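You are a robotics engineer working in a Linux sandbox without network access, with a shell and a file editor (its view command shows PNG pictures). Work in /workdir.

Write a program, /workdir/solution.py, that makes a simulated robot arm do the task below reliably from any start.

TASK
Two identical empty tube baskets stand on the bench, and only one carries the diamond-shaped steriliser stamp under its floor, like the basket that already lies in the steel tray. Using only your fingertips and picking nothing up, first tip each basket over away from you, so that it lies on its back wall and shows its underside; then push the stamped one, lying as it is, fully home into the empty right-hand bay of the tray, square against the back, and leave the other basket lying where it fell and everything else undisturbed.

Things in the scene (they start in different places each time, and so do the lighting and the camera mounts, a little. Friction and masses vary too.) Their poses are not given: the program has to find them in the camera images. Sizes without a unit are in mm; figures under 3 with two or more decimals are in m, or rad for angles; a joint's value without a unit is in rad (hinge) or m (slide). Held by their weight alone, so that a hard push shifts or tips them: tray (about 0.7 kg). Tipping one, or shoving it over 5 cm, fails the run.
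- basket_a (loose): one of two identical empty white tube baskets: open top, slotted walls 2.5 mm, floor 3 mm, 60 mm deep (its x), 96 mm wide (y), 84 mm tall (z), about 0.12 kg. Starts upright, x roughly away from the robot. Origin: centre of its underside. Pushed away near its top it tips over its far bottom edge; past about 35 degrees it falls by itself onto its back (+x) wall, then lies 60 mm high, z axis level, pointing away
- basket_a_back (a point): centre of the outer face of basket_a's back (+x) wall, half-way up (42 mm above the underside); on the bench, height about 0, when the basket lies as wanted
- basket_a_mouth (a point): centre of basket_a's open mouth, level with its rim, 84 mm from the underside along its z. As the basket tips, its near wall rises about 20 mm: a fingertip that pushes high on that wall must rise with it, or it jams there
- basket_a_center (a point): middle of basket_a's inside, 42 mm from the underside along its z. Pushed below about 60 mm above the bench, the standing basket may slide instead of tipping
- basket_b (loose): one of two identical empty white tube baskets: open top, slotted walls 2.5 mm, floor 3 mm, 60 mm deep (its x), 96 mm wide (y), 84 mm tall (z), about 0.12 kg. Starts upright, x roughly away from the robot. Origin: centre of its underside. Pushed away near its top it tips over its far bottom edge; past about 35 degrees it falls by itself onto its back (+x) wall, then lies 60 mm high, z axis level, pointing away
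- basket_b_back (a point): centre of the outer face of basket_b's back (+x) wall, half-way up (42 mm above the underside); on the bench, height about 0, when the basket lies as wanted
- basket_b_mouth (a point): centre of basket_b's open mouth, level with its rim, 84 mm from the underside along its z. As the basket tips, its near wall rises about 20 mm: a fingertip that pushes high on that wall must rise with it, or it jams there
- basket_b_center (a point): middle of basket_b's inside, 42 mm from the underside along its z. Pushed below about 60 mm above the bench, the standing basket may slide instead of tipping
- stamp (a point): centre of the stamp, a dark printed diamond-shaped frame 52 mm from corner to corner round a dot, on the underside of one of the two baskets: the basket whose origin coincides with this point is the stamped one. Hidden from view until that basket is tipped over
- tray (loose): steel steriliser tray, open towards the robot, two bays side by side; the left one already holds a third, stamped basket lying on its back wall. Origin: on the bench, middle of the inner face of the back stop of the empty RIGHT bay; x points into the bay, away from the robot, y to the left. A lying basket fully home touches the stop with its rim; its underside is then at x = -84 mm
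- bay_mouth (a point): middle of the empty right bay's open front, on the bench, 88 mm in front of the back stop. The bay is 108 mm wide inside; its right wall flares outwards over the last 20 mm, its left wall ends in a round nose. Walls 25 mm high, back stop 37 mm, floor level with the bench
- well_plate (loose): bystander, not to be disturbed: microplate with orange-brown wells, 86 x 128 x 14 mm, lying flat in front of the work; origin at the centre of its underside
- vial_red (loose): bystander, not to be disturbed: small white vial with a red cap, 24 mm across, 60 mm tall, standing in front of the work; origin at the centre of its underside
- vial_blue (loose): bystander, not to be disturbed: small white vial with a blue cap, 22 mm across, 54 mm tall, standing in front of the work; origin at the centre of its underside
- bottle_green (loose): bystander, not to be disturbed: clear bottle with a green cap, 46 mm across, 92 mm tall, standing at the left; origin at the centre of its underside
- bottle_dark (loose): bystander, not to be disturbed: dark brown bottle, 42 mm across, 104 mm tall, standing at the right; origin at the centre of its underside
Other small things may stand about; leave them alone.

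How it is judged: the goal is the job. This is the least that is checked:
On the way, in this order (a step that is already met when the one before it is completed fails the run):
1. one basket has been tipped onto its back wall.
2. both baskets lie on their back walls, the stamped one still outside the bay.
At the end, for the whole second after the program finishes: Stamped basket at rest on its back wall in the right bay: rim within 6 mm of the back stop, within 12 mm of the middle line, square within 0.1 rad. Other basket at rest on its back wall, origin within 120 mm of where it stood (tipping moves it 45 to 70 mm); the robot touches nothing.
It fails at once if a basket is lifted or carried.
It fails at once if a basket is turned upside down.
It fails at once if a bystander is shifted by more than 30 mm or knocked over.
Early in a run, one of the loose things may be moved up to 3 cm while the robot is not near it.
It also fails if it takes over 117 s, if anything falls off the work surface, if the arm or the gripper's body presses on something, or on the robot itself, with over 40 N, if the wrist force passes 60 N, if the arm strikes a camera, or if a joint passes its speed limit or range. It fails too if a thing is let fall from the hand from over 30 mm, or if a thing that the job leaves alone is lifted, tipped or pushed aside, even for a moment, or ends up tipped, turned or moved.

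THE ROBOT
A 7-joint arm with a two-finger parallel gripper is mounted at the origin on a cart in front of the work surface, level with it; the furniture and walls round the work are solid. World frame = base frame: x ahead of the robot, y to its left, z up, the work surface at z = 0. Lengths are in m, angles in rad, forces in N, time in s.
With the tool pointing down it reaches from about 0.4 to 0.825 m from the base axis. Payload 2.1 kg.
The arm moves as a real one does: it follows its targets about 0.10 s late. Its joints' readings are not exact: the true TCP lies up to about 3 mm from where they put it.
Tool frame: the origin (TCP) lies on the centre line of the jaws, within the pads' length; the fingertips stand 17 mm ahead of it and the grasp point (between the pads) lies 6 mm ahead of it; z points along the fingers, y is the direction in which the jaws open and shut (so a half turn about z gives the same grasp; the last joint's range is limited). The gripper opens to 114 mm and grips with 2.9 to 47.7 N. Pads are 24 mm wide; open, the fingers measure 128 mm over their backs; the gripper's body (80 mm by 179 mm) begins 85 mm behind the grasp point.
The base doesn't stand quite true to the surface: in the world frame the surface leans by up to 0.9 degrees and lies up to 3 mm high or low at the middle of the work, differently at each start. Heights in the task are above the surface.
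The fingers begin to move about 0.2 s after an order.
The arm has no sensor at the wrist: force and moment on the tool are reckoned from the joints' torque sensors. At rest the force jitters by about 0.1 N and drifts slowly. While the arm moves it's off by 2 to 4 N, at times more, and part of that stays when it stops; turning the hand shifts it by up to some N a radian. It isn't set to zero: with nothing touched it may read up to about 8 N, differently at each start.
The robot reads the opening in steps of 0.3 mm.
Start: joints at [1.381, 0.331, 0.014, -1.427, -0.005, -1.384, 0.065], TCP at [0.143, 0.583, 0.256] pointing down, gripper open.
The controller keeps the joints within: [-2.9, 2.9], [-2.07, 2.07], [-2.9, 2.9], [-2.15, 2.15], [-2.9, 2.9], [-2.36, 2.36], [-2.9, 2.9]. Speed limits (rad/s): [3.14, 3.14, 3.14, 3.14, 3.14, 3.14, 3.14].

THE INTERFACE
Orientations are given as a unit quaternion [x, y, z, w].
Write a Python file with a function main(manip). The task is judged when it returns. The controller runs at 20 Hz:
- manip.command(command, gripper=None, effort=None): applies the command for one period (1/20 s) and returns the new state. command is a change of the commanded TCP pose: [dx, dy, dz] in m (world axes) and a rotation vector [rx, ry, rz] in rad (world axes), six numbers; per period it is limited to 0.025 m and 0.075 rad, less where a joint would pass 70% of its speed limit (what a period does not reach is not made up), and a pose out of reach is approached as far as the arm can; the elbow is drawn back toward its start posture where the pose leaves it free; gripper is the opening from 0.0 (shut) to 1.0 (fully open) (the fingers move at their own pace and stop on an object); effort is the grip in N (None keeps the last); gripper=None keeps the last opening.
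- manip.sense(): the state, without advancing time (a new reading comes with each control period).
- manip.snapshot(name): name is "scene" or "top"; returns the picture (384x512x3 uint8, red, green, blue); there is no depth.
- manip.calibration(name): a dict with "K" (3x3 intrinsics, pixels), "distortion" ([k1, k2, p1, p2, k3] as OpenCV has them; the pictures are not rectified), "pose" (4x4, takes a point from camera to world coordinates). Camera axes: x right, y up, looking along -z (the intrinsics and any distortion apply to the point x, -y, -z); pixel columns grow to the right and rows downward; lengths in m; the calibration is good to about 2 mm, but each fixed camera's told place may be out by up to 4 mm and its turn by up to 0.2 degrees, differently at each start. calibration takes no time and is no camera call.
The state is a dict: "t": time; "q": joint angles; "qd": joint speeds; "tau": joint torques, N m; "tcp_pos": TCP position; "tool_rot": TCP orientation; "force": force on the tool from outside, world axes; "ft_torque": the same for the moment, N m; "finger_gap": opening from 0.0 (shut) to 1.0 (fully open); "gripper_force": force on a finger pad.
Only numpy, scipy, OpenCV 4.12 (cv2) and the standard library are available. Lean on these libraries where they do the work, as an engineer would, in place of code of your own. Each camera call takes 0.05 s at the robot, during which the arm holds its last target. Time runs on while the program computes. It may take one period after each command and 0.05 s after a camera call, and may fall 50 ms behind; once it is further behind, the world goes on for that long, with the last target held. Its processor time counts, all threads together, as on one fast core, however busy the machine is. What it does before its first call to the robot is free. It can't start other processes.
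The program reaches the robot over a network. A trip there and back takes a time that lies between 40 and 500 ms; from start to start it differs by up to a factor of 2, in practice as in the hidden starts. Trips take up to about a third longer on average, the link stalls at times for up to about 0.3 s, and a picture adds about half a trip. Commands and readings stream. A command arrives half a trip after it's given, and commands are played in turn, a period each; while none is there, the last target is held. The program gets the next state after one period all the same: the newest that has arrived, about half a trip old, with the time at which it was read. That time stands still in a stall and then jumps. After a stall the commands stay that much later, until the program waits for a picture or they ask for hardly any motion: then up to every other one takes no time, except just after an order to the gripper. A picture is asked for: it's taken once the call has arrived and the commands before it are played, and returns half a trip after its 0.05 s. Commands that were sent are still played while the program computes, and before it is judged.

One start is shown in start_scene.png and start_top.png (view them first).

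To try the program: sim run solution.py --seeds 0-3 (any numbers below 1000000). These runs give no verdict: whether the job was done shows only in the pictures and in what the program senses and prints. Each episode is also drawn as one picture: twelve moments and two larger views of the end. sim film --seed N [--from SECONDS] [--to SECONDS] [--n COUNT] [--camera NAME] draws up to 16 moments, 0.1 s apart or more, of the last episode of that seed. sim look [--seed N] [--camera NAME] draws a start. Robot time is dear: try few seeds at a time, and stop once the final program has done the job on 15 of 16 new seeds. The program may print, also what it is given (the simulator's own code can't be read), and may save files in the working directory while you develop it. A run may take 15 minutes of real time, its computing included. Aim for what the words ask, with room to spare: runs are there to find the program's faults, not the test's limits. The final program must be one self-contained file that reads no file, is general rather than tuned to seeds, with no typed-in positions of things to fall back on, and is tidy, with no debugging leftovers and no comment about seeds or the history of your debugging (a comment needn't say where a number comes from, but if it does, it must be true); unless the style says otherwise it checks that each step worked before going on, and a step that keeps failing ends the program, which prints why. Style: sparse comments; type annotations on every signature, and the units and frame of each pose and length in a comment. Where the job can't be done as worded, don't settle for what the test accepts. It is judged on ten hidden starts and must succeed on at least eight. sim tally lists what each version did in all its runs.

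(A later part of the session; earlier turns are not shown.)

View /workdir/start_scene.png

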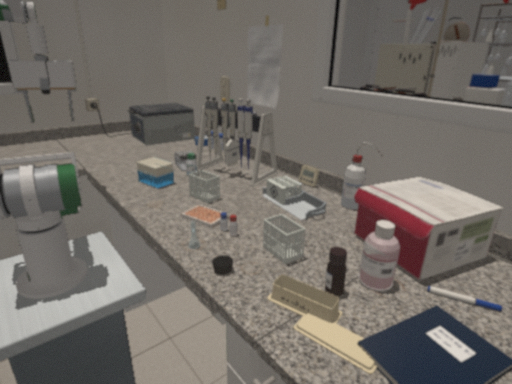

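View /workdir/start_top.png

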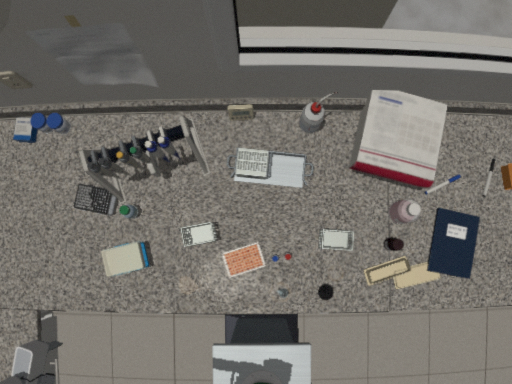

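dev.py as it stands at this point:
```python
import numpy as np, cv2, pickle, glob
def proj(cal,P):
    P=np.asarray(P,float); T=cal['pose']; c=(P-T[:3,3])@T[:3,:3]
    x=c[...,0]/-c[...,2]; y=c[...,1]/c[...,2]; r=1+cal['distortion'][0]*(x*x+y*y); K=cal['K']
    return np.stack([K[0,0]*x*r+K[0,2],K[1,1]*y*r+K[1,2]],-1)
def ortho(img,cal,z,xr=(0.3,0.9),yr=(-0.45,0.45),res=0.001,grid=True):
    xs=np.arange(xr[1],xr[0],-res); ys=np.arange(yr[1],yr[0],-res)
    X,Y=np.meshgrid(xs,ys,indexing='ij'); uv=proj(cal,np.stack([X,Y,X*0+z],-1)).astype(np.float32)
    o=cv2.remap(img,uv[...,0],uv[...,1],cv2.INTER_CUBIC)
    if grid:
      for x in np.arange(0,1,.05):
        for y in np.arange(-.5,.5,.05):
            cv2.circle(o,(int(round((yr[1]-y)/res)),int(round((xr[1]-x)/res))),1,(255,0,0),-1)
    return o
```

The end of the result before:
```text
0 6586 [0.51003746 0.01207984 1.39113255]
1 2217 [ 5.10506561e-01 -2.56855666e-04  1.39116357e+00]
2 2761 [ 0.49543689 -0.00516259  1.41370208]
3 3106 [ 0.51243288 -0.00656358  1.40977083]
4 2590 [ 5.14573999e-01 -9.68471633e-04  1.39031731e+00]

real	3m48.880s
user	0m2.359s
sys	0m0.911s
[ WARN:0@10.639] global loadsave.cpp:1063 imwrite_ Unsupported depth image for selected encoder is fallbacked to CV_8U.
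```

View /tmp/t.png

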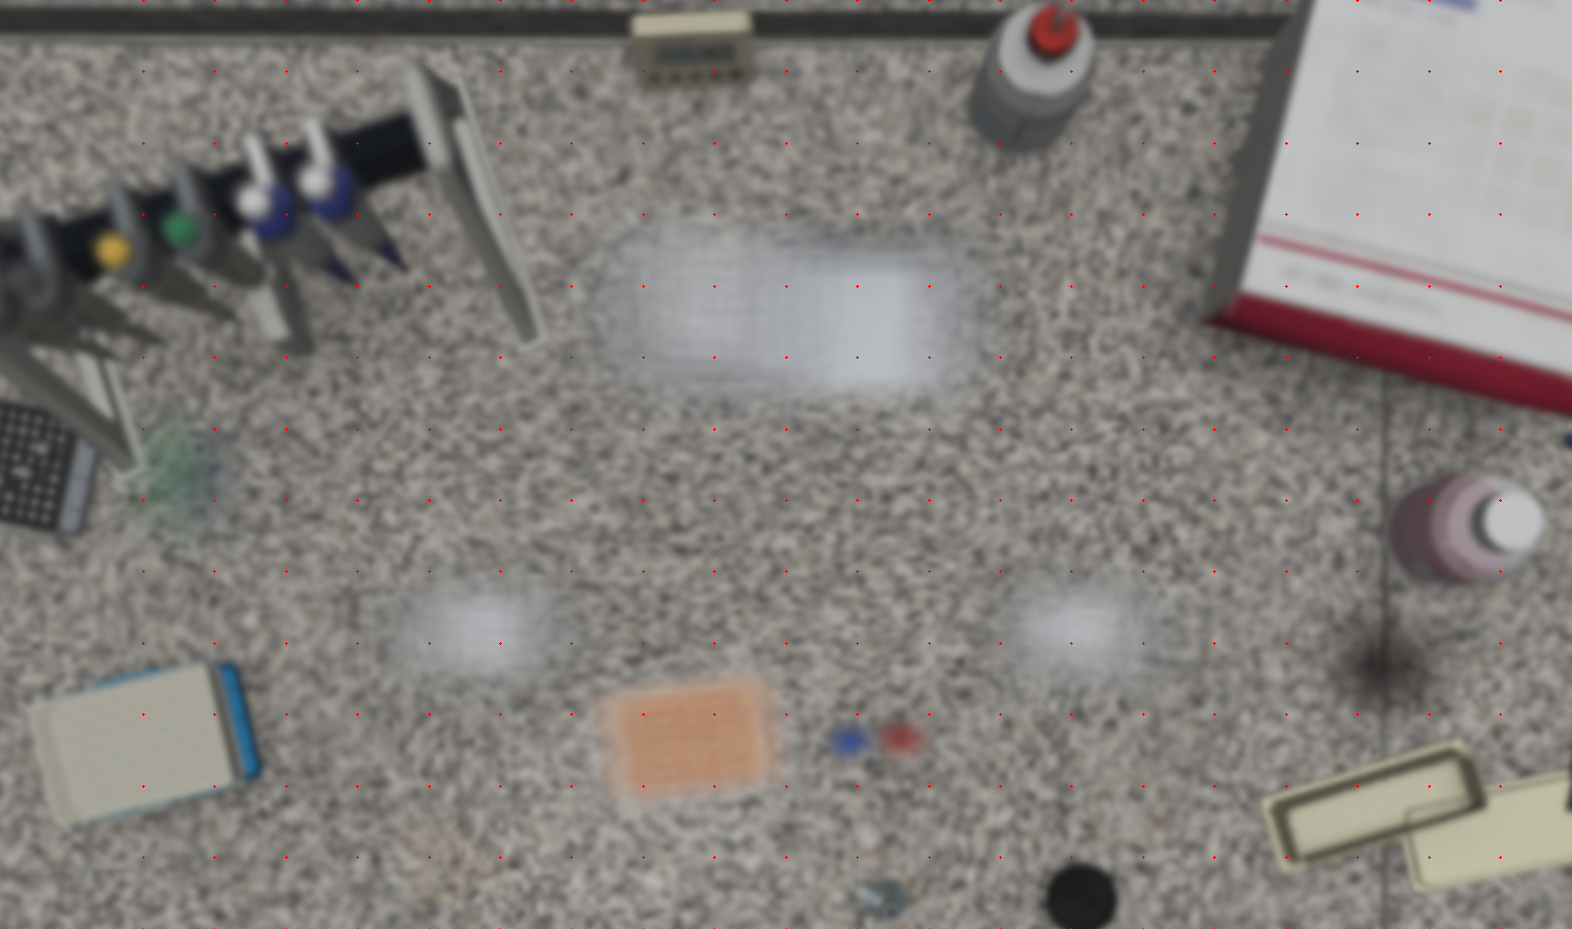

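```bash
cd /workdir; cat > per1.py <<'E'
from dev import *
from scipy.optimize import minimize
from scipy.ndimage import map_coordinates
S=pickle.load(open('set.pkl','rb'))
def rot(a): return np.array([[np.cos(a),-np.sin(a)],[np.sin(a),np.cos(a)]])
def patch(g,cal,p,z,xr,yr,res):
    X,Y=np.meshgrid(np.arange(xr[1],xr[0]-1e-9,-res),np.arange(yr[1],yr[0]-1e-9,-res),indexing='ij')
    xy=np.stack([X,Y],-1)@rot(p[2]).T+p[:2]
    uv=proj(cal,np.concatenate([xy,X[...,None]*0+z],-1)).astype(np.float32)
    return cv2.remap(g,uv[...,0],uv[...,1],cv2.INTER_CUBIC)
if __name__=='__main__':
    G={s:cv2.cvtColor(S[s][0],cv2.COLOR_RGB2GRAY).astype(np.float32) for s in S}
    xr=(-.05,.05); yr=(-.056,.056)
    T=patch(G[0],S[0][1],np.array([.732,.079,-.03]),.06,xr,yr,.001)
    P={}
    for it in range(3):
        for s in S:
            if it==0:
                best=(-1,)
                for a in np.arange(-.15,.16,.03):
                    o=patch(G[s],S[s][1],np.array([.73,.06,a]),.06,(-.1,.1),(-.14,.14),.001)
                    _,v,_,l=cv2.minMaxLoc(cv2.matchTemplate(o,T,cv2.TM_CCOEFF_NORMED))
                    if v>best[0]: best=(v,np.r_[np.array([.73,.06])+rot(a)@[.05-l[1]*.001,.084-l[0]*.001],a])
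                P[s]=best[1]
            sc=np.array([.001,.001,.02])
            r=minimize(lambda d:-cv2.matchTemplate(patch(G[s],S[s][1],P[s]+d*sc,.06,xr,yr,.001),T,cv2.TM_CCOEFF_NORMED)[0,0],np.zeros(3),method='Nelder-Mead',options=dict(initial_simplex=np.r_[np.zeros((1,3)),np.eye(3)],xatol=.05))
            P[s]=P[s]+r.x*sc
        T=np.mean([patch(G[s],S[s][1],P[s],.06,xr,yr,.001) for s in S],0)
    pickle.dump(P,open('P.pkl','wb'))
    A=np.array(list(P.values())); print(A.min(0),A.max(0))
    ims=[]
    for z in (.06,.0):
        o=np.mean([patch(S[s][0],S[s][1],P[s],z,(-.09,.07),(-.22,.1),.0002) for s in S],0).astype(np.uint8)
        for x in range(0,800,50):
            for y in range(0,1600,50): cv2.circle(o,(y,x),3 if (x,y)==(350,500) else 1,(255,0,0),-1)
        ims.append(o)
    cv2.imwrite('/tmp/t.png',np.vstack(ims)[...,::-1])
E
python3 per1.py
```

View /tmp/t.png

```text
[ 0.70248735  0.01361294 -0.10526013] [0.75328094 0.08446996 0.12015022]
```

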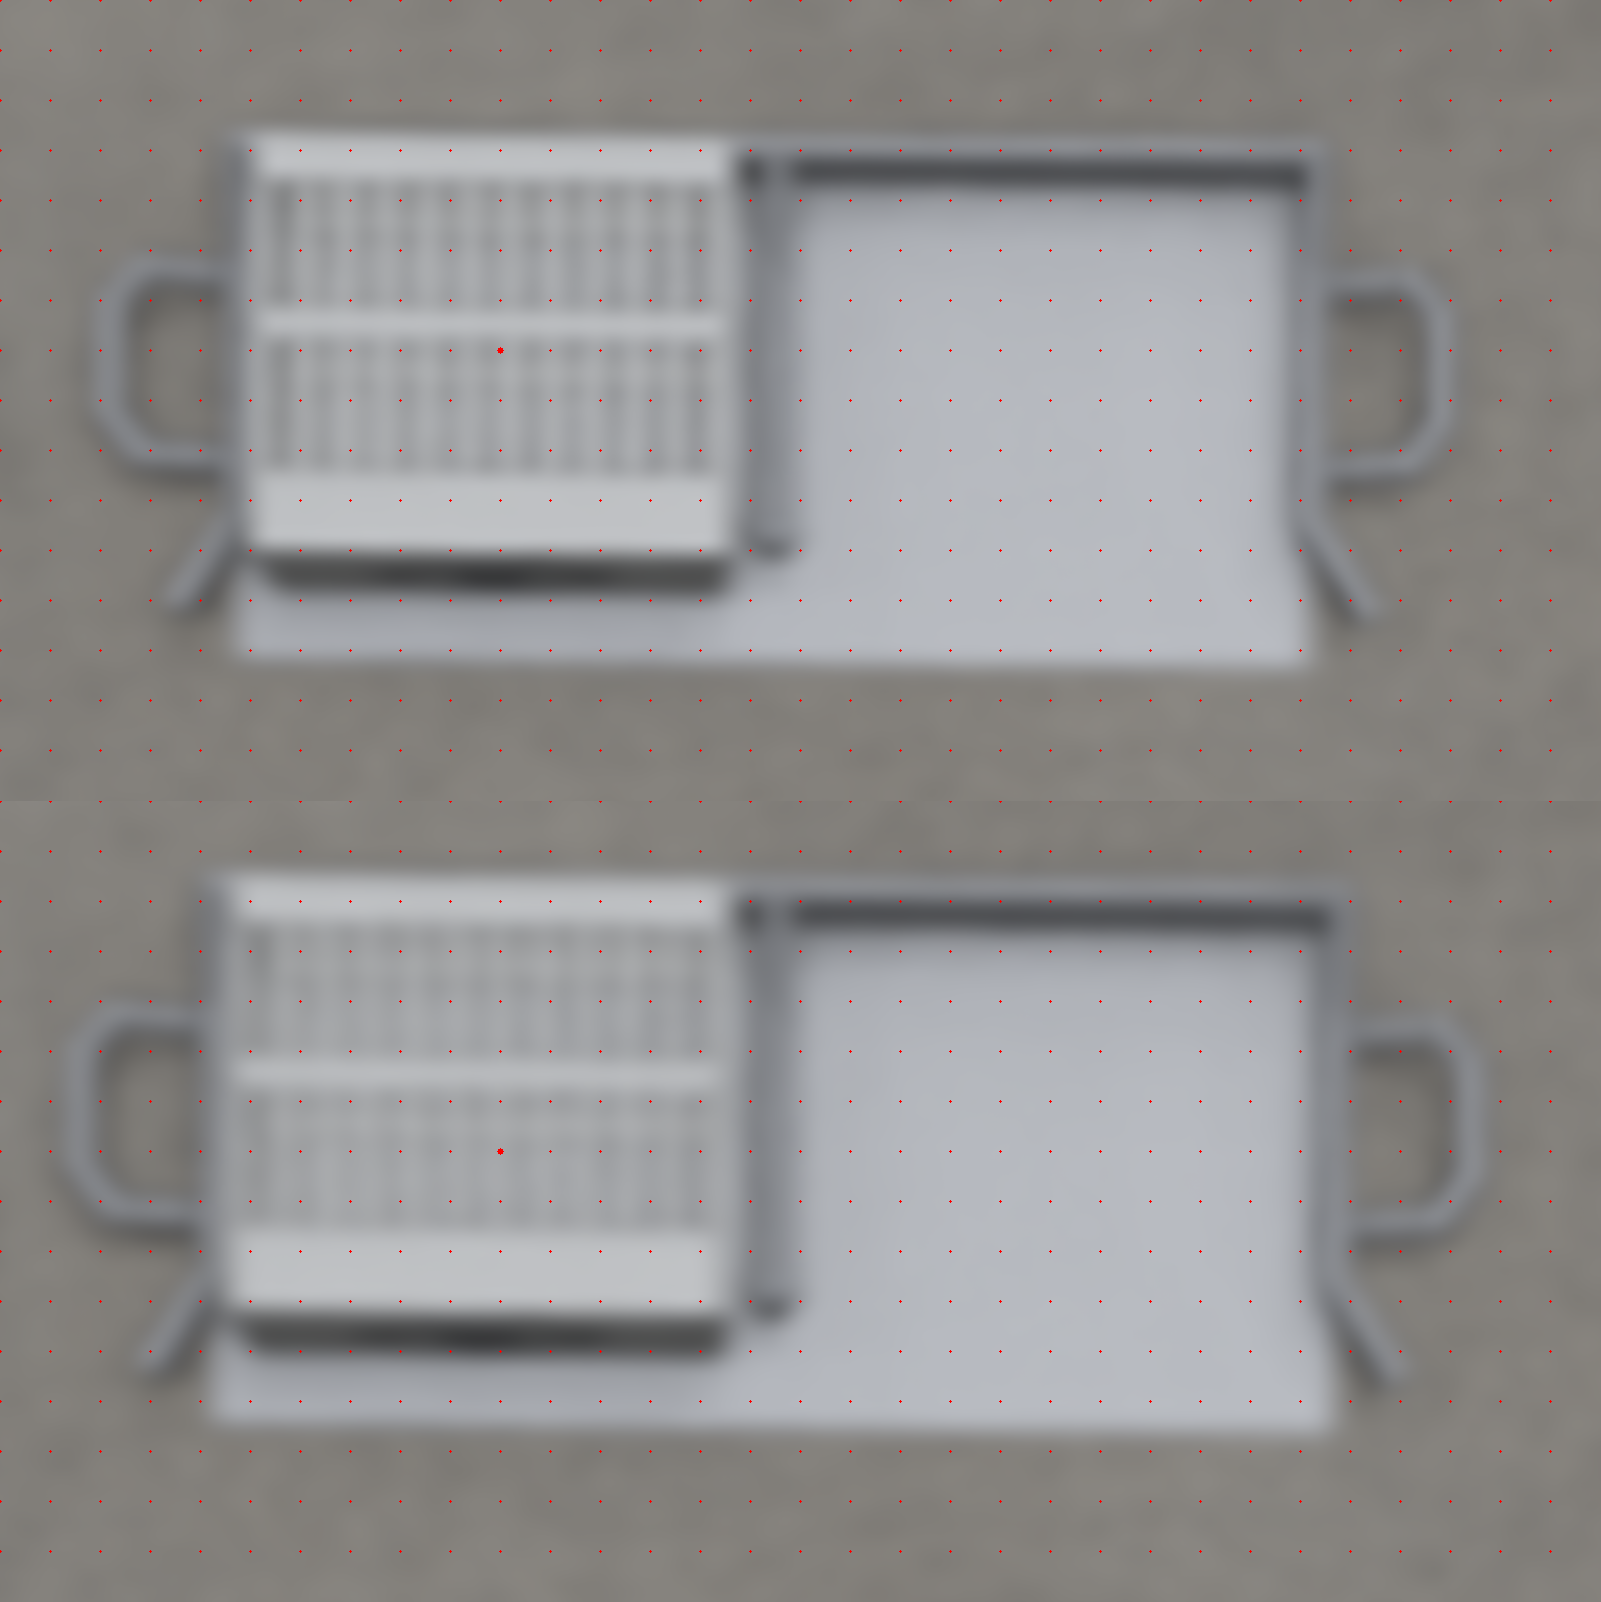

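```bash
cd /workdir; cat > part_vision.py <<'E'
"""Tip two tube baskets onto their backs and push the stamped one home into the tray.

Lengths are in m and angles in rad. A planar pose is [x, y, yaw], in the world frame unless a
comment says otherwise; heights are above the bench. A basket's pose is the middle of its
footprint, with x pointing away from the robot. The tray's pose is the middle of the right bay's
back stop, with x pointing into the bay.
"""
from dataclasses import dataclass
from typing import Any, Callable

import cv2
import numpy as np
from scipy.interpolate import CubicHermiteSpline
from scipy.ndimage import map_coordinates
from scipy.optimize import minimize
from scipy.spatial.transform import Rotation

Array = np.ndarray

DEPTH, WIDTH, HEIGHT = 0.060, 0.096, 0.084  # m, standing basket along its x, y, z
TWIN_IN_TRAY = np.array([-0.043, 0.112, 0.0])  # pose of the left bay's basket, tray frame
WORK_CENTRE, WORK_SPAN = np.array([0.62, 0.0, 0.0]), (0.22, 0.34)  # searched: pose, +-(x, y) m


class TaskError(Exception):
    """A step failed for good."""


def turn(yaw: float) -> Array:
    return np.array([[np.cos(yaw), -np.sin(yaw)], [np.sin(yaw), np.cos(yaw)]])


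def compose(frame: Array, local: Any) -> Array:
    """Planar pose `local`, given in `frame`, expressed in that frame's parent."""
    return np.r_[frame[:2] + turn(frame[2]) @ local[:2], frame[2] + local[2]]


def relative(frame: Array, pose: Array) -> Array:
    """Planar pose `pose` expressed in `frame`; both are given in the same parent."""
    return np.r_[turn(-frame[2]) @ (pose[:2] - frame[:2]), pose[2] - frame[2]]


def place(pose: Array, points: Array) -> Array:
    """Points (..., 3) of a thing at a planar pose, from its own frame to the world, m."""
    return np.concatenate([points[..., :2] @ turn(pose[2]).T + pose[:2], points[..., 2:]], axis=-1)


# ---------------------------------------------------------------- vision

@dataclass
class Model:
    """Lines along which a thing is brighter on one side than on the other."""
    bright: Array  # (lines, samples, 3), m, in the thing's frame
    dark: Array
    min_score: float


def edge(start: tuple, end: tuple, z: float, to_dark: tuple) -> Array:
    """Bright and dark samples astride a level line; mm in the thing's frame in, m out."""
    line = np.linspace([*start, z], [*end, z], 14)
    step = np.array([*to_dark, 0.0])
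    return np.stack([line - step, line + step]) / 1000


def standing_edges() -> Array:
    """Both flanks of the thin bright rim, each side in two halves."""
    x, y, z, flank = 28.75, 46.75, 84.0, 2.2  # mm, basket frame
    edges = []
    for side in (-1, 1):
        for half in (-1, 1):
            for off in (-flank, flank):
                edges.append(edge((side * x + off, half * 2), (side * x + off, half * 43), z, (off, 0)))
                edges.append(edge((half * 2, side * y + off), (half * 25, side * y + off), z, (0, off)))
    return np.stack(edges, axis=1)


def lying_edges() -> Array:
    """Outline of the upturned wall and the borders of its two rows of slots."""
    z = 60.0  # mm, like the rest, in the basket frame
    borders = ((42, 2), (33, -2), (6.2, 2), (1.2, -2), (-26.4, 2), (-42, -2))
    edges = []
    for side in (-1, 1):
        edges += [edge((x, side * 2), (x, side * 44), z, (off, 0)) for x, off in borders]
        edges += [edge((x0, side * 48), (x1, side * 48), z, (0, side * 2))
                  for x0, x1 in ((-40, -28), (-26, 32), (35, 40))]
    return np.stack(edges, axis=1)


def tray_edges() -> Array:
    """The left bay's basket, the bright floor's front edge and the dark back stop."""
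    edges = [edge((-99, y), (-99, y + 50), 0, (-2, 0)) for y in (-52, 3, 58, 113)]  # mm, tray frame
    edges += [edge((0, y), (0, y + 45), 0, (2, 0)) for y in (-47, 2)]
    return np.concatenate([place(TWIN_IN_TRAY, lying_edges()), np.stack(edges, axis=1)], axis=1)


STANDING = Model(*standing_edges(), min_score=0.0)
LYING = Model(*lying_edges(), min_score=0.0)
TRAY = Model(*tray_edges(), min_score=0.0)


def merit(contrast: Array) -> Array:
    """Mean over lines (axis 0), compressed so that a few strong edges cannot carry a match."""
    return np.arcsinh(contrast / 0.04).mean(axis=0)


class View:
    """A calibrated picture, in grey levels relative to its median."""

    def __init__(self, picture: Array, calibration: dict) -> None:
        grey = cv2.cvtColor(picture.astype(np.float32), cv2.COLOR_RGB2GRAY)
        self.grey = grey / np.median(grey)
        self.calibration = calibration

    def sample(self, points: Array) -> Array:
        """Grey level where the world points (rows, columns, 3; m) appear."""
        pose, k = self.calibration["pose"], self.calibration["K"]
        k1, k2, p1, p2, k3 = self.calibration["distortion"]
        local = (points - pose[:3, 3]) @ pose[:3, :3]
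        x, y = -local[..., 0] / local[..., 2], local[..., 1] / local[..., 2]
        r2 = x * x + y * y
        radial = 1 + r2 * (k1 + r2 * (k2 + r2 * k3))
        u = k[0, 0] * (x * radial + 2 * p1 * x * y + p2 * (r2 + 2 * x * x)) + k[0, 2]
        v = k[1, 1] * (y * radial + 2 * p2 * x * y + p1 * (r2 + 2 * y * y)) + k[1, 2]
        return cv2.remap(self.grey, u.astype(np.float32), v.astype(np.float32), cv2.INTER_CUBIC)

    def score(self, model: Model, pose: Array) -> float:
        contrast = self.sample(place(pose, model.bright)) - self.sample(place(pose, model.dark))
        return float(merit(contrast.mean(axis=1)))

    def refine(self, model: Model, pose: Array) -> tuple[Array, float]:
        scale = np.array([0.001, 0.001, 0.02])  # m, m, rad
        fit = minimize(lambda d: -self.score(model, pose + d * scale), np.zeros(3), method="Nelder-Mead",
                       options={"initial_simplex": np.eye(4, 3), "xatol": 0.05, "fatol": 1e-3})
        return pose + fit.x * scale, -fit.fun

    def search(self, model: Model, centre: Array, span: tuple[float, float],
               yaw_span: float = 0.4, count: int = 1) -> list[tuple[Array, float]]:
        """Best separate matches (pose, score) within +-span (x, y; m) and +-yaw_span of a pose."""
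        cell = 0.002  # m
        points = np.stack([model.bright, model.dark], axis=1)[:, :, ::2]
        pad = int(np.linalg.norm(points[..., :2], axis=-1).max() / cell) + 2
        half = (np.array(span) / cell).astype(int)
        rows, columns = 2 * half + 1
        grid = (np.indices((rows + 2 * pad, columns + 2 * pad)).transpose(1, 2, 0) - half - pad) * cell
        planes = {z: self.sample(np.dstack([grid + centre[:2], np.full(grid.shape[:2], z)]))
                  for z in np.unique(points[..., 2])}
        yaws = centre[2] + np.linspace(-yaw_span, yaw_span, 2 * int(yaw_span / 0.04) + 1)
        scores = []
        for yaw in yaws:
            cells = np.rint(points[..., :2] @ turn(yaw).T / cell).astype(int) + pad
            contrast = np.zeros((len(points), rows, columns), np.float32)
            for total, (bright, dark), z in zip(contrast, cells, points[:, 0, 0, 2]):
                for (i, j), (m, n) in zip(bright, dark):
                    total += planes[z][i:i + rows, j:j + columns]
                    total -= planes[z][m:m + rows, n:n + columns]
            scores.append(merit(contrast / points.shape[2]))
        best, best_yaw = np.max(scores, axis=0), yaws[np.argmax(scores, axis=0)]
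        matches = []
        for _ in range(count):
            i, j = np.unravel_index(best.argmax(), best.shape)
            matches.append(self.refine(model, np.r_[centre[:2] + grid[i + pad, j + pad], best_yaw[i, j]]))
            cv2.circle(best, (int(j), int(i)), int(DEPTH / cell), -10.0, -1)
        return matches
E
cat > t1.py <<'E'
from part_vision import *
import pickle,time,dev
S=pickle.load(open('set.pkl','rb')); R={}
np.set_printoptions(precision=3,suppress=True,linewidth=200)
tiles=[]
for s,(im,cal) in S.items():
    v=View(im,cal); t=time.time()
    b=v.search(STANDING,np.array([.52,0,0]),(.1,.34),count=3); t1=time.time()
    tr=v.search(TRAY,np.array([.76,-.05,0]),(.1,.2),.3,count=2); t2=time.time()
    tw=v.refine(LYING,compose(tr[0][0],TWIN_IN_TRAY))
    fake=v.search(LYING,compose(b[0][0],[.07,0,0]),(.06,.05))
    bb=sorted(b[:2],key=lambda m:-m[0][1]); R[s]=(bb[0][0],bb[1][0],tr[0][0])
    print(s,np.array([m[1] for m in b]),np.array([m[1] for m in tr]),bb[0][0],bb[1][0],tr[0][0],np.array([tw[1],fake[0][1]]),(relative(tr[0][0],tw[0])-TWIN_IN_TRAY)*1000,'%.2f %.2f'%(t1-t,t2-t1))
    for p,_ in bb:
        from per1 import patch
        o=patch(im,cal,p,.084,(-.045,.045),(-.07,.07),.001).copy()
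        for x in (45-29,45+29):
            for y in (70-47,70+47): cv2.circle(o,(y,x),1,(255,0,0),-1)
        tiles.append(o)
cv2.imwrite('/tmp/t.png',np.vstack([np.hstack(tiles[i:i+10]) for i in range(0,120,10)])[...,::-1])
pickle.dump(R,open('R.pkl','wb'))
E
OMP_NUM_THREADS=1 python3 t1.py
```

View /tmp/t.png

```text
0 [2.185 1.774 1.197] [2.97  1.242] [ 0.511  0.199 -0.082] [ 0.503 -0.186  0.055] [ 0.772 -0.033 -0.036] [2.87  1.235] [-0.035  0.082 -3.998] 0.25 0.19
1 [2.279 1.862 1.471] [2.653 1.166] [0.501 0.204 0.023] [ 0.509 -0.235 -0.037] [ 0.772 -0.029  0.095] [2.766 1.111] [-0.118  0.196  8.514] 0.20 0.13
2 [2.446 1.945 1.395] [2.888 1.255] [ 0.512  0.222 -0.16 ] [ 0.498 -0.199 -0.207] [ 0.765 -0.074 -0.102] [2.887 1.227] [ 0.022  0.025 -4.824] 0.21 0.12
3 [2.154 1.998 1.524] [2.913 1.334] [ 0.491  0.204 -0.003] [ 0.516 -0.229 -0.155] [ 0.76  -0.079  0.022] [2.844 1.349] [-0.045  0.011 -0.571] 0.22 0.12
4 [1.682 1.664 1.125] [2.431 1.011] [ 0.512  0.202 -0.037] [ 0.523 -0.206 -0.142] [ 0.786 -0.058 -0.104] [2.3   1.448] [-0.124  0.026 -6.706] 0.18 0.12
5 [1.976 1.773 1.181] [2.499 0.954] [ 0.489  0.202 -0.203] [ 0.488 -0.181 -0.128] [ 0.782 -0.038 -0.055] [2.423 1.299] [ -0.052  -0.682 -12.705] 0.18 0.12
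6 [1.58  1.468 1.105] [2.173 0.947] [ 0.509  0.192 -0.095] [ 0.518 -0.19   0.145] [ 0.774 -0.033 -0.025] [2.156 1.197] [ 0.083 -0.013 -5.968] 0.18 0.12
7 [1.919 1.992 1.278] [2.534 1.063] [ 0.5    0.23  -0.098] [ 0.519 -0.21   0.144] [ 0.777 -0.032 -0.072] [2.339 1.353] [-0.008 -0.032 -2.174] 0.19 0.13
8 [1.501 1.658 1.128] [2.554 0.975] [ 0.523  0.202 -0.058] [ 0.491 -0.209 -0.101] [ 0.768 -0.026  0.069] [2.448 1.046] [ -0.197  -0.062 -10.225] 0.21 0.12
9 [2.006 1.795 1.434] [2.461 1.116] [0.518 0.232 0.178] [ 0.489 -0.211 -0.184] [ 0.784 -0.075  0.069] [2.431 1.467] [-0.267 -0.035  1.266] 0.22 0.17
10 [1.93  1.881 1.372] [2.808 1.103] [ 0.509  0.188 -0.078] [ 0.504 -0.183  0.159] [ 0.786 -0.082 -0.087] [2.73  1.335] [-0.006  0.126  0.023] 0.20 0.12
11 [2.675 2.001 1.376] [2.682 1.249] [ 0.495  0.233 -0.163] [ 0.526 -0.199 -0.011] [ 0.762 -0.059 -0.113] [2.746 1.394] [-0.011  0.096 -1.196] 0.22 0.16
12 [1.652 1.782 1.116] [2.639 1.101] [0.503 0.193 0.017] [ 0.524 -0.189 -0.158] [ 0.765 -0.027 -0.081] [2.495 1.211] [-0.048  0.061 -2.326] 0.20 0.12
13 [2.162 2.048 1.147] [2.789 1.115] [0.492 0.233 0.135] [ 0.524 -0.181 -0.22 ] [ 0.784 -0.034 -0.062] [2.703 1.4  ] [-0.028  0.071 -8.975] 0.19 0.12
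14 [2.322 2.335 1.248] [2.947 1.321] [0.514 0.211 0.092] [ 0.506 -0.205 -0.193] [ 0.783 -0.07   0.086] [3.011 1.384] [-0.021 -0.027 -4.263] 0.20 0.14
15 [1.471 1.536 1.085] [2.36  1.086] [ 0.511  0.188 -0.083] [ 0.505 -0.182  0.162] [ 0.778 -0.038 -0.117] [2.268 1.117] [-0. -0.  0.] 0.24 0.12
16 [1.78  1.889 1.322] [2.454 1.074] [0.514 0.182 0.084] [ 0.489 -0.192  0.154] [ 0.775 -0.065 -0.033] [2.416 1.532] [ 0.066 -0.065  4.269] 0.22 0.12
17 [1.83  1.694 1.414] [2.431 1.231] [0.497 0.202 0.053] [ 0.517 -0.236  0.047] [ 0.783 -0.084 -0.029] [2.5  0.94] [  0.268   0.221 -14.263] 0.21 0.12
18 [2.557 1.857 1.449] [2.896 1.231] [0.527 0.213 0.033] [ 0.506 -0.229  0.094] [ 0.77  -0.044 -0.103] [2.823 1.826] [-0.055  0.013 -2.73 ] 0.19 0.12
19 [2.203 1.943 1.199] [2.767 1.087] [0.501 0.22  0.019] [ 0.5   -0.187 -0.025] [ 0.771 -0.029 -0.111] [2.64 1.57] [0. 0. 0.] 0.27 0.16
20 [2.782 2.752 1.441] [2.889 1.097] [0.505 0.183 0.214] [ 0.515 -0.211 -0.106] [ 0.766 -0.063  0.003] [2.952 1.182] [ 0.114 -0.048  6.138] 0.22 0.13
21 [2.192 1.393 1.028] [2.7   1.016] [ 0.489  0.191 -0.11 ] [ 0.511 -0.221  0.089] [ 0.763 -0.083 -0.061] [2.715 1.252] [0.09  0.078 2.825] 0.18 0.16
22 [1.801 1.652 1.151] [2.648 1.143] [0.506 0.235 0.138] [ 0.489 -0.205 -0.208] [ 0.769 -0.081  0.035] [2.596 1.138] [  0.061   0.047 -11.525] 0.21 0.13
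23 [2.773 2.719 1.49 ] [2.528 1.168] [ 0.514  0.228 -0.069] [ 0.516 -0.208 -0.124] [ 0.779 -0.05  -0.088] [2.493 1.508] [-0.017  0.001  1.997] 0.17 0.12
24 [1.608 1.7   1.018] [2.096 0.849] [ 0.511  0.213 -0.036] [ 0.517 -0.191 -0.175] [ 0.767 -0.068  0.002] [2.142 1.104] [ 0.044  0.852 13.167] 0.18 0.12
25 [2.802 2.763 1.576] [2.727 1.168] [0.488 0.191 0.188] [ 0.492 -0.223  0.114] [ 0.762 -0.095 -0.034] [2.854 1.24 ] [ 0.053 -0.056 -0.704] 0.18 0.12
26 [2.041 1.918 1.18 ] [2.743 1.282] [ 0.522  0.212 -0.152] [ 0.512 -0.227 -0.079] [ 0.773 -0.078  0.044] [2.651 1.19 ] [0.182 0.119 3.09 ] 0.15 0.13
27 [2.123 1.961 0.963] [2.753 1.132] [0.489 0.237 0.047] [ 0.5   -0.192  0.2  ] [ 0.759 -0.063  0.005] [2.833 1.267] [-0.128 -0.018  6.404] 0.18 0.12
28 [2.    1.938 1.194] [2.54  1.189] [0.491 0.199 0.129] [ 0.509 -0.193  0.203] [ 0.784 -0.032 -0.118] [2.629 1.058] [ -0.391   0.063 -10.62 ] 0.21 0.12
29 [1.99  2.007 1.34 ] [2.837 1.115] [0.495 0.217 0.191] [ 0.523 -0.206  0.139] [ 0.764 -0.067  0.067] [2.743 1.586] [ 0. -0.  0.] 0.15 0.12
30 [2.304 2.077 1.203] [2.93 1.13] [ 0.521  0.228 -0.177] [ 0.504 -0.204  0.061] [ 0.763 -0.065  0.009] [2.991 1.337] [ 0.142 -0.187  5.968] 0.18 0.12
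31 [2.269 2.093 1.238] [2.499 1.197] [0.516 0.182 0.208] [ 0.526 -0.22  -0.143] [ 0.786 -0.09  -0.   ] [2.797 1.32 ] [  0.011   0.026 -17.689] 0.19 0.12
32 [1.872 1.861 1.246] [2.348 1.06 ] [0.515 0.235 0.072] [ 0.52  -0.211  0.011] [ 0.764 -0.056 -0.035] [2.211 1.346] [-0.019 -0.015  5.932] 0.15 0.13
33 [1.741 1.93  1.136] [2.672 1.292] [ 0.512  0.2   -0.206] [ 0.494 -0.208  0.014] [ 0.771 -0.055 -0.061] [2.636 1.375] [-0.  0.  0.] 0.19 0.13
34 [2.067 1.852 1.33 ] [2.477 1.202] [0.509 0.224 0.161] [ 0.508 -0.183  0.085] [ 0.758 -0.034  0.033] [2.414 1.144] [ 0.041 -0.12   8.006] 0.21 0.13
35 [2.577 1.808 0.959] [2.851 1.105] [0.491 0.181 0.166] [ 0.52  -0.185 -0.152] [ 0.768 -0.063  0.107] [2.813 1.413] [-0.05   0.167 -5.435] 0.14 0.12
36 [1.597 1.688 1.193] [2.273 1.055] [ 0.516  0.209 -0.037] [ 0.496 -0.228  0.175] [ 0.763 -0.068 -0.023] [2.223 0.978] [ 0.133 -0.078  3.462] 0.20 0.13
37 [1.586 1.563 1.349] [2.672 1.269] [0.501 0.206 0.076] [ 0.495 -0.23  -0.198] [ 0.779 -0.048  0.047] [2.556 1.142] [ 0.041 -0.177 -2.179] 0.20 0.17
38 [2.074 1.794 1.198] [2.618 1.144] [ 0.525  0.183 -0.   ] [ 0.505 -0.209 -0.2  ] [ 0.772 -0.078  0.029] [2.534 0.793] [-0.109  0.038 -2.586] 0.14 0.12
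39 [1.811 1.754 1.194] [2.476 1.199] [ 0.511  0.225 -0.125] [ 0.525 -0.199  0.061] [ 0.773 -0.057 -0.044] [2.326 1.039] [0.043 0.161 2.22 ] 0.18 0.13
40 [2.245 1.858 1.115] [2.828 1.32 ] [ 0.516  0.232 -0.068] [ 0.512 -0.196 -0.166] [ 0.779 -0.046 -0.111] [2.732 1.022] [-0.057  0.125 -3.024] 0.19 0.13
41 [1.651 1.825 1.427] [2.902 1.405] [0.523 0.199 0.049] [ 0.501 -0.201  0.161] [ 0.786 -0.041  0.068] [2.81  1.596] [-0.085  0.075 -4.954] 0.15 0.12
42 [1.85  1.755 1.391] [2.418 1.05 ] [0.492 0.235 0.171] [ 0.492 -0.211  0.131] [ 0.781 -0.065  0.052] [2.374 1.216] [-0.097  0.094 -6.389] 0.19 0.13
43 [2.015 1.662 1.221] [2.705 1.148] [0.512 0.194 0.176] [ 0.504 -0.211 -0.103] [ 0.777 -0.092  0.082] [2.626 1.243] [-0.115  0.016 -3.556] 0.19 0.12
44 [2.481 2.407 1.31 ] [2.729 1.201] [ 0.495  0.228 -0.061] [ 0.515 -0.202 -0.09 ] [ 0.761 -0.077  0.109] [2.896 1.306] [ 0.    -0.013  0.333] 0.15 0.12
45 [2.663 2.647 1.463] [2.723 1.041] [0.509 0.224 0.05 ] [ 0.504 -0.198  0.147] [ 0.775 -0.058  0.074] [2.715 1.293] [ 0.109  0.112 -0.66 ] 0.19 0.13
46 [2.263 1.88  1.095] [2.621 1.032] [0.526 0.185 0.   ] [ 0.508 -0.195  0.12 ] [ 0.785 -0.09   0.03 ] [2.553 1.525] [-0.088  0.012 -3.454] 0.18 0.12
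47 [2.007 1.819 1.281] [2.822 1.174] [0.526 0.234 0.134] [ 0.496 -0.234  0.063] [ 0.778 -0.063  0.088] [2.723 1.303] [-0.019  0.208 -2.526] 0.15 0.12
48 [1.827 1.998 1.194] [2.707 1.156] [ 0.508  0.216 -0.026] [ 0.493 -0.207 -0.04 ] [ 0.773 -0.09   0.022] [2.721 1.655] [ 0.025 -0.027 -2.498] 0.19 0.12
49 [2.153 2.145 0.993] [2.609 1.067] [0.517 0.197 0.187] [ 0.496 -0.206  0.225] [ 0.784 -0.059 -0.021] [2.486 1.112] [ 0.128 -0.028  8.194] 0.21 0.12
50 [2.064 1.575 1.422] [2.829 1.201] [ 0.497  0.217 -0.057] [ 0.502 -0.221  0.048] [ 0.781 -0.036  0.109] [2.757 1.228] [-0.015  0.001 -0.122] 0.19 0.12
51 [2.146 1.768 1.109] [2.586 1.08 ] [ 0.51   0.221 -0.091] [ 0.527 -0.207 -0.186] [ 0.781 -0.068 -0.093] [2.524 1.3  ] [ 0.063  0.079 -4.69 ] 0.18 0.12
52 [2.856 2.764 1.313] [2.6   0.998] [ 0.511  0.234 -0.014] [ 0.498 -0.182 -0.218] [ 0.776 -0.055 -0.125] [2.568 1.457] [ 0.086 -0.022  0.838] 0.15 0.12
53 [2.131 1.959 1.454] [2.775 1.453] [0.493 0.217 0.09 ] [ 0.528 -0.194 -0.092] [ 0.759 -0.045  0.11 ] [2.736 1.354] [-0.103 -0.039 -1.93 ] 0.18 0.12
54 [1.855 1.522 1.035] [2.117 0.999] [ 0.501  0.227 -0.076] [ 0.517 -0.195 -0.161] [ 0.761 -0.058 -0.063] [1.976 1.088] [ 0.127  2.07  -8.46 ] 0.15 0.12
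55 [2.154 2.143 1.221] [2.451 1.069] [0.518 0.229 0.126] [ 0.508 -0.182 -0.147] [ 0.764 -0.04  -0.125] [2.466 1.374] [0.132 0.113 6.578] 0.19 0.11
56 [2.465 2.263 1.311] [2.827 1.183] [0.511 0.193 0.053] [ 0.512 -0.222 -0.043] [ 0.779 -0.094  0.048] [2.956 1.378] [ 0.103 -0.066 -0.239] 0.20 0.12
57 [2.252 1.962 0.992] [2.631 1.039] [0.506 0.19  0.092] [ 0.5   -0.217 -0.013] [ 0.778 -0.062 -0.045] [2.484 1.333] [ 0.106 -0.007 -4.986] 0.18 0.12
58 [2.234 2.04  1.129] [2.743 1.095] [ 0.521  0.188 -0.158] [ 0.508 -0.185 -0.102] [ 0.767 -0.033 -0.072] [2.707 1.215] [ 0.008 -0.046 -4.055] 0.19 0.12
59 [1.678 1.471 1.308] [2.443 1.031] [0.496 0.19  0.212] [ 0.49  -0.184  0.101] [ 0.775 -0.036 -0.037] [2.308 1.168] [ -0.221   0.044 -15.28 ] 0.19 0.12
```

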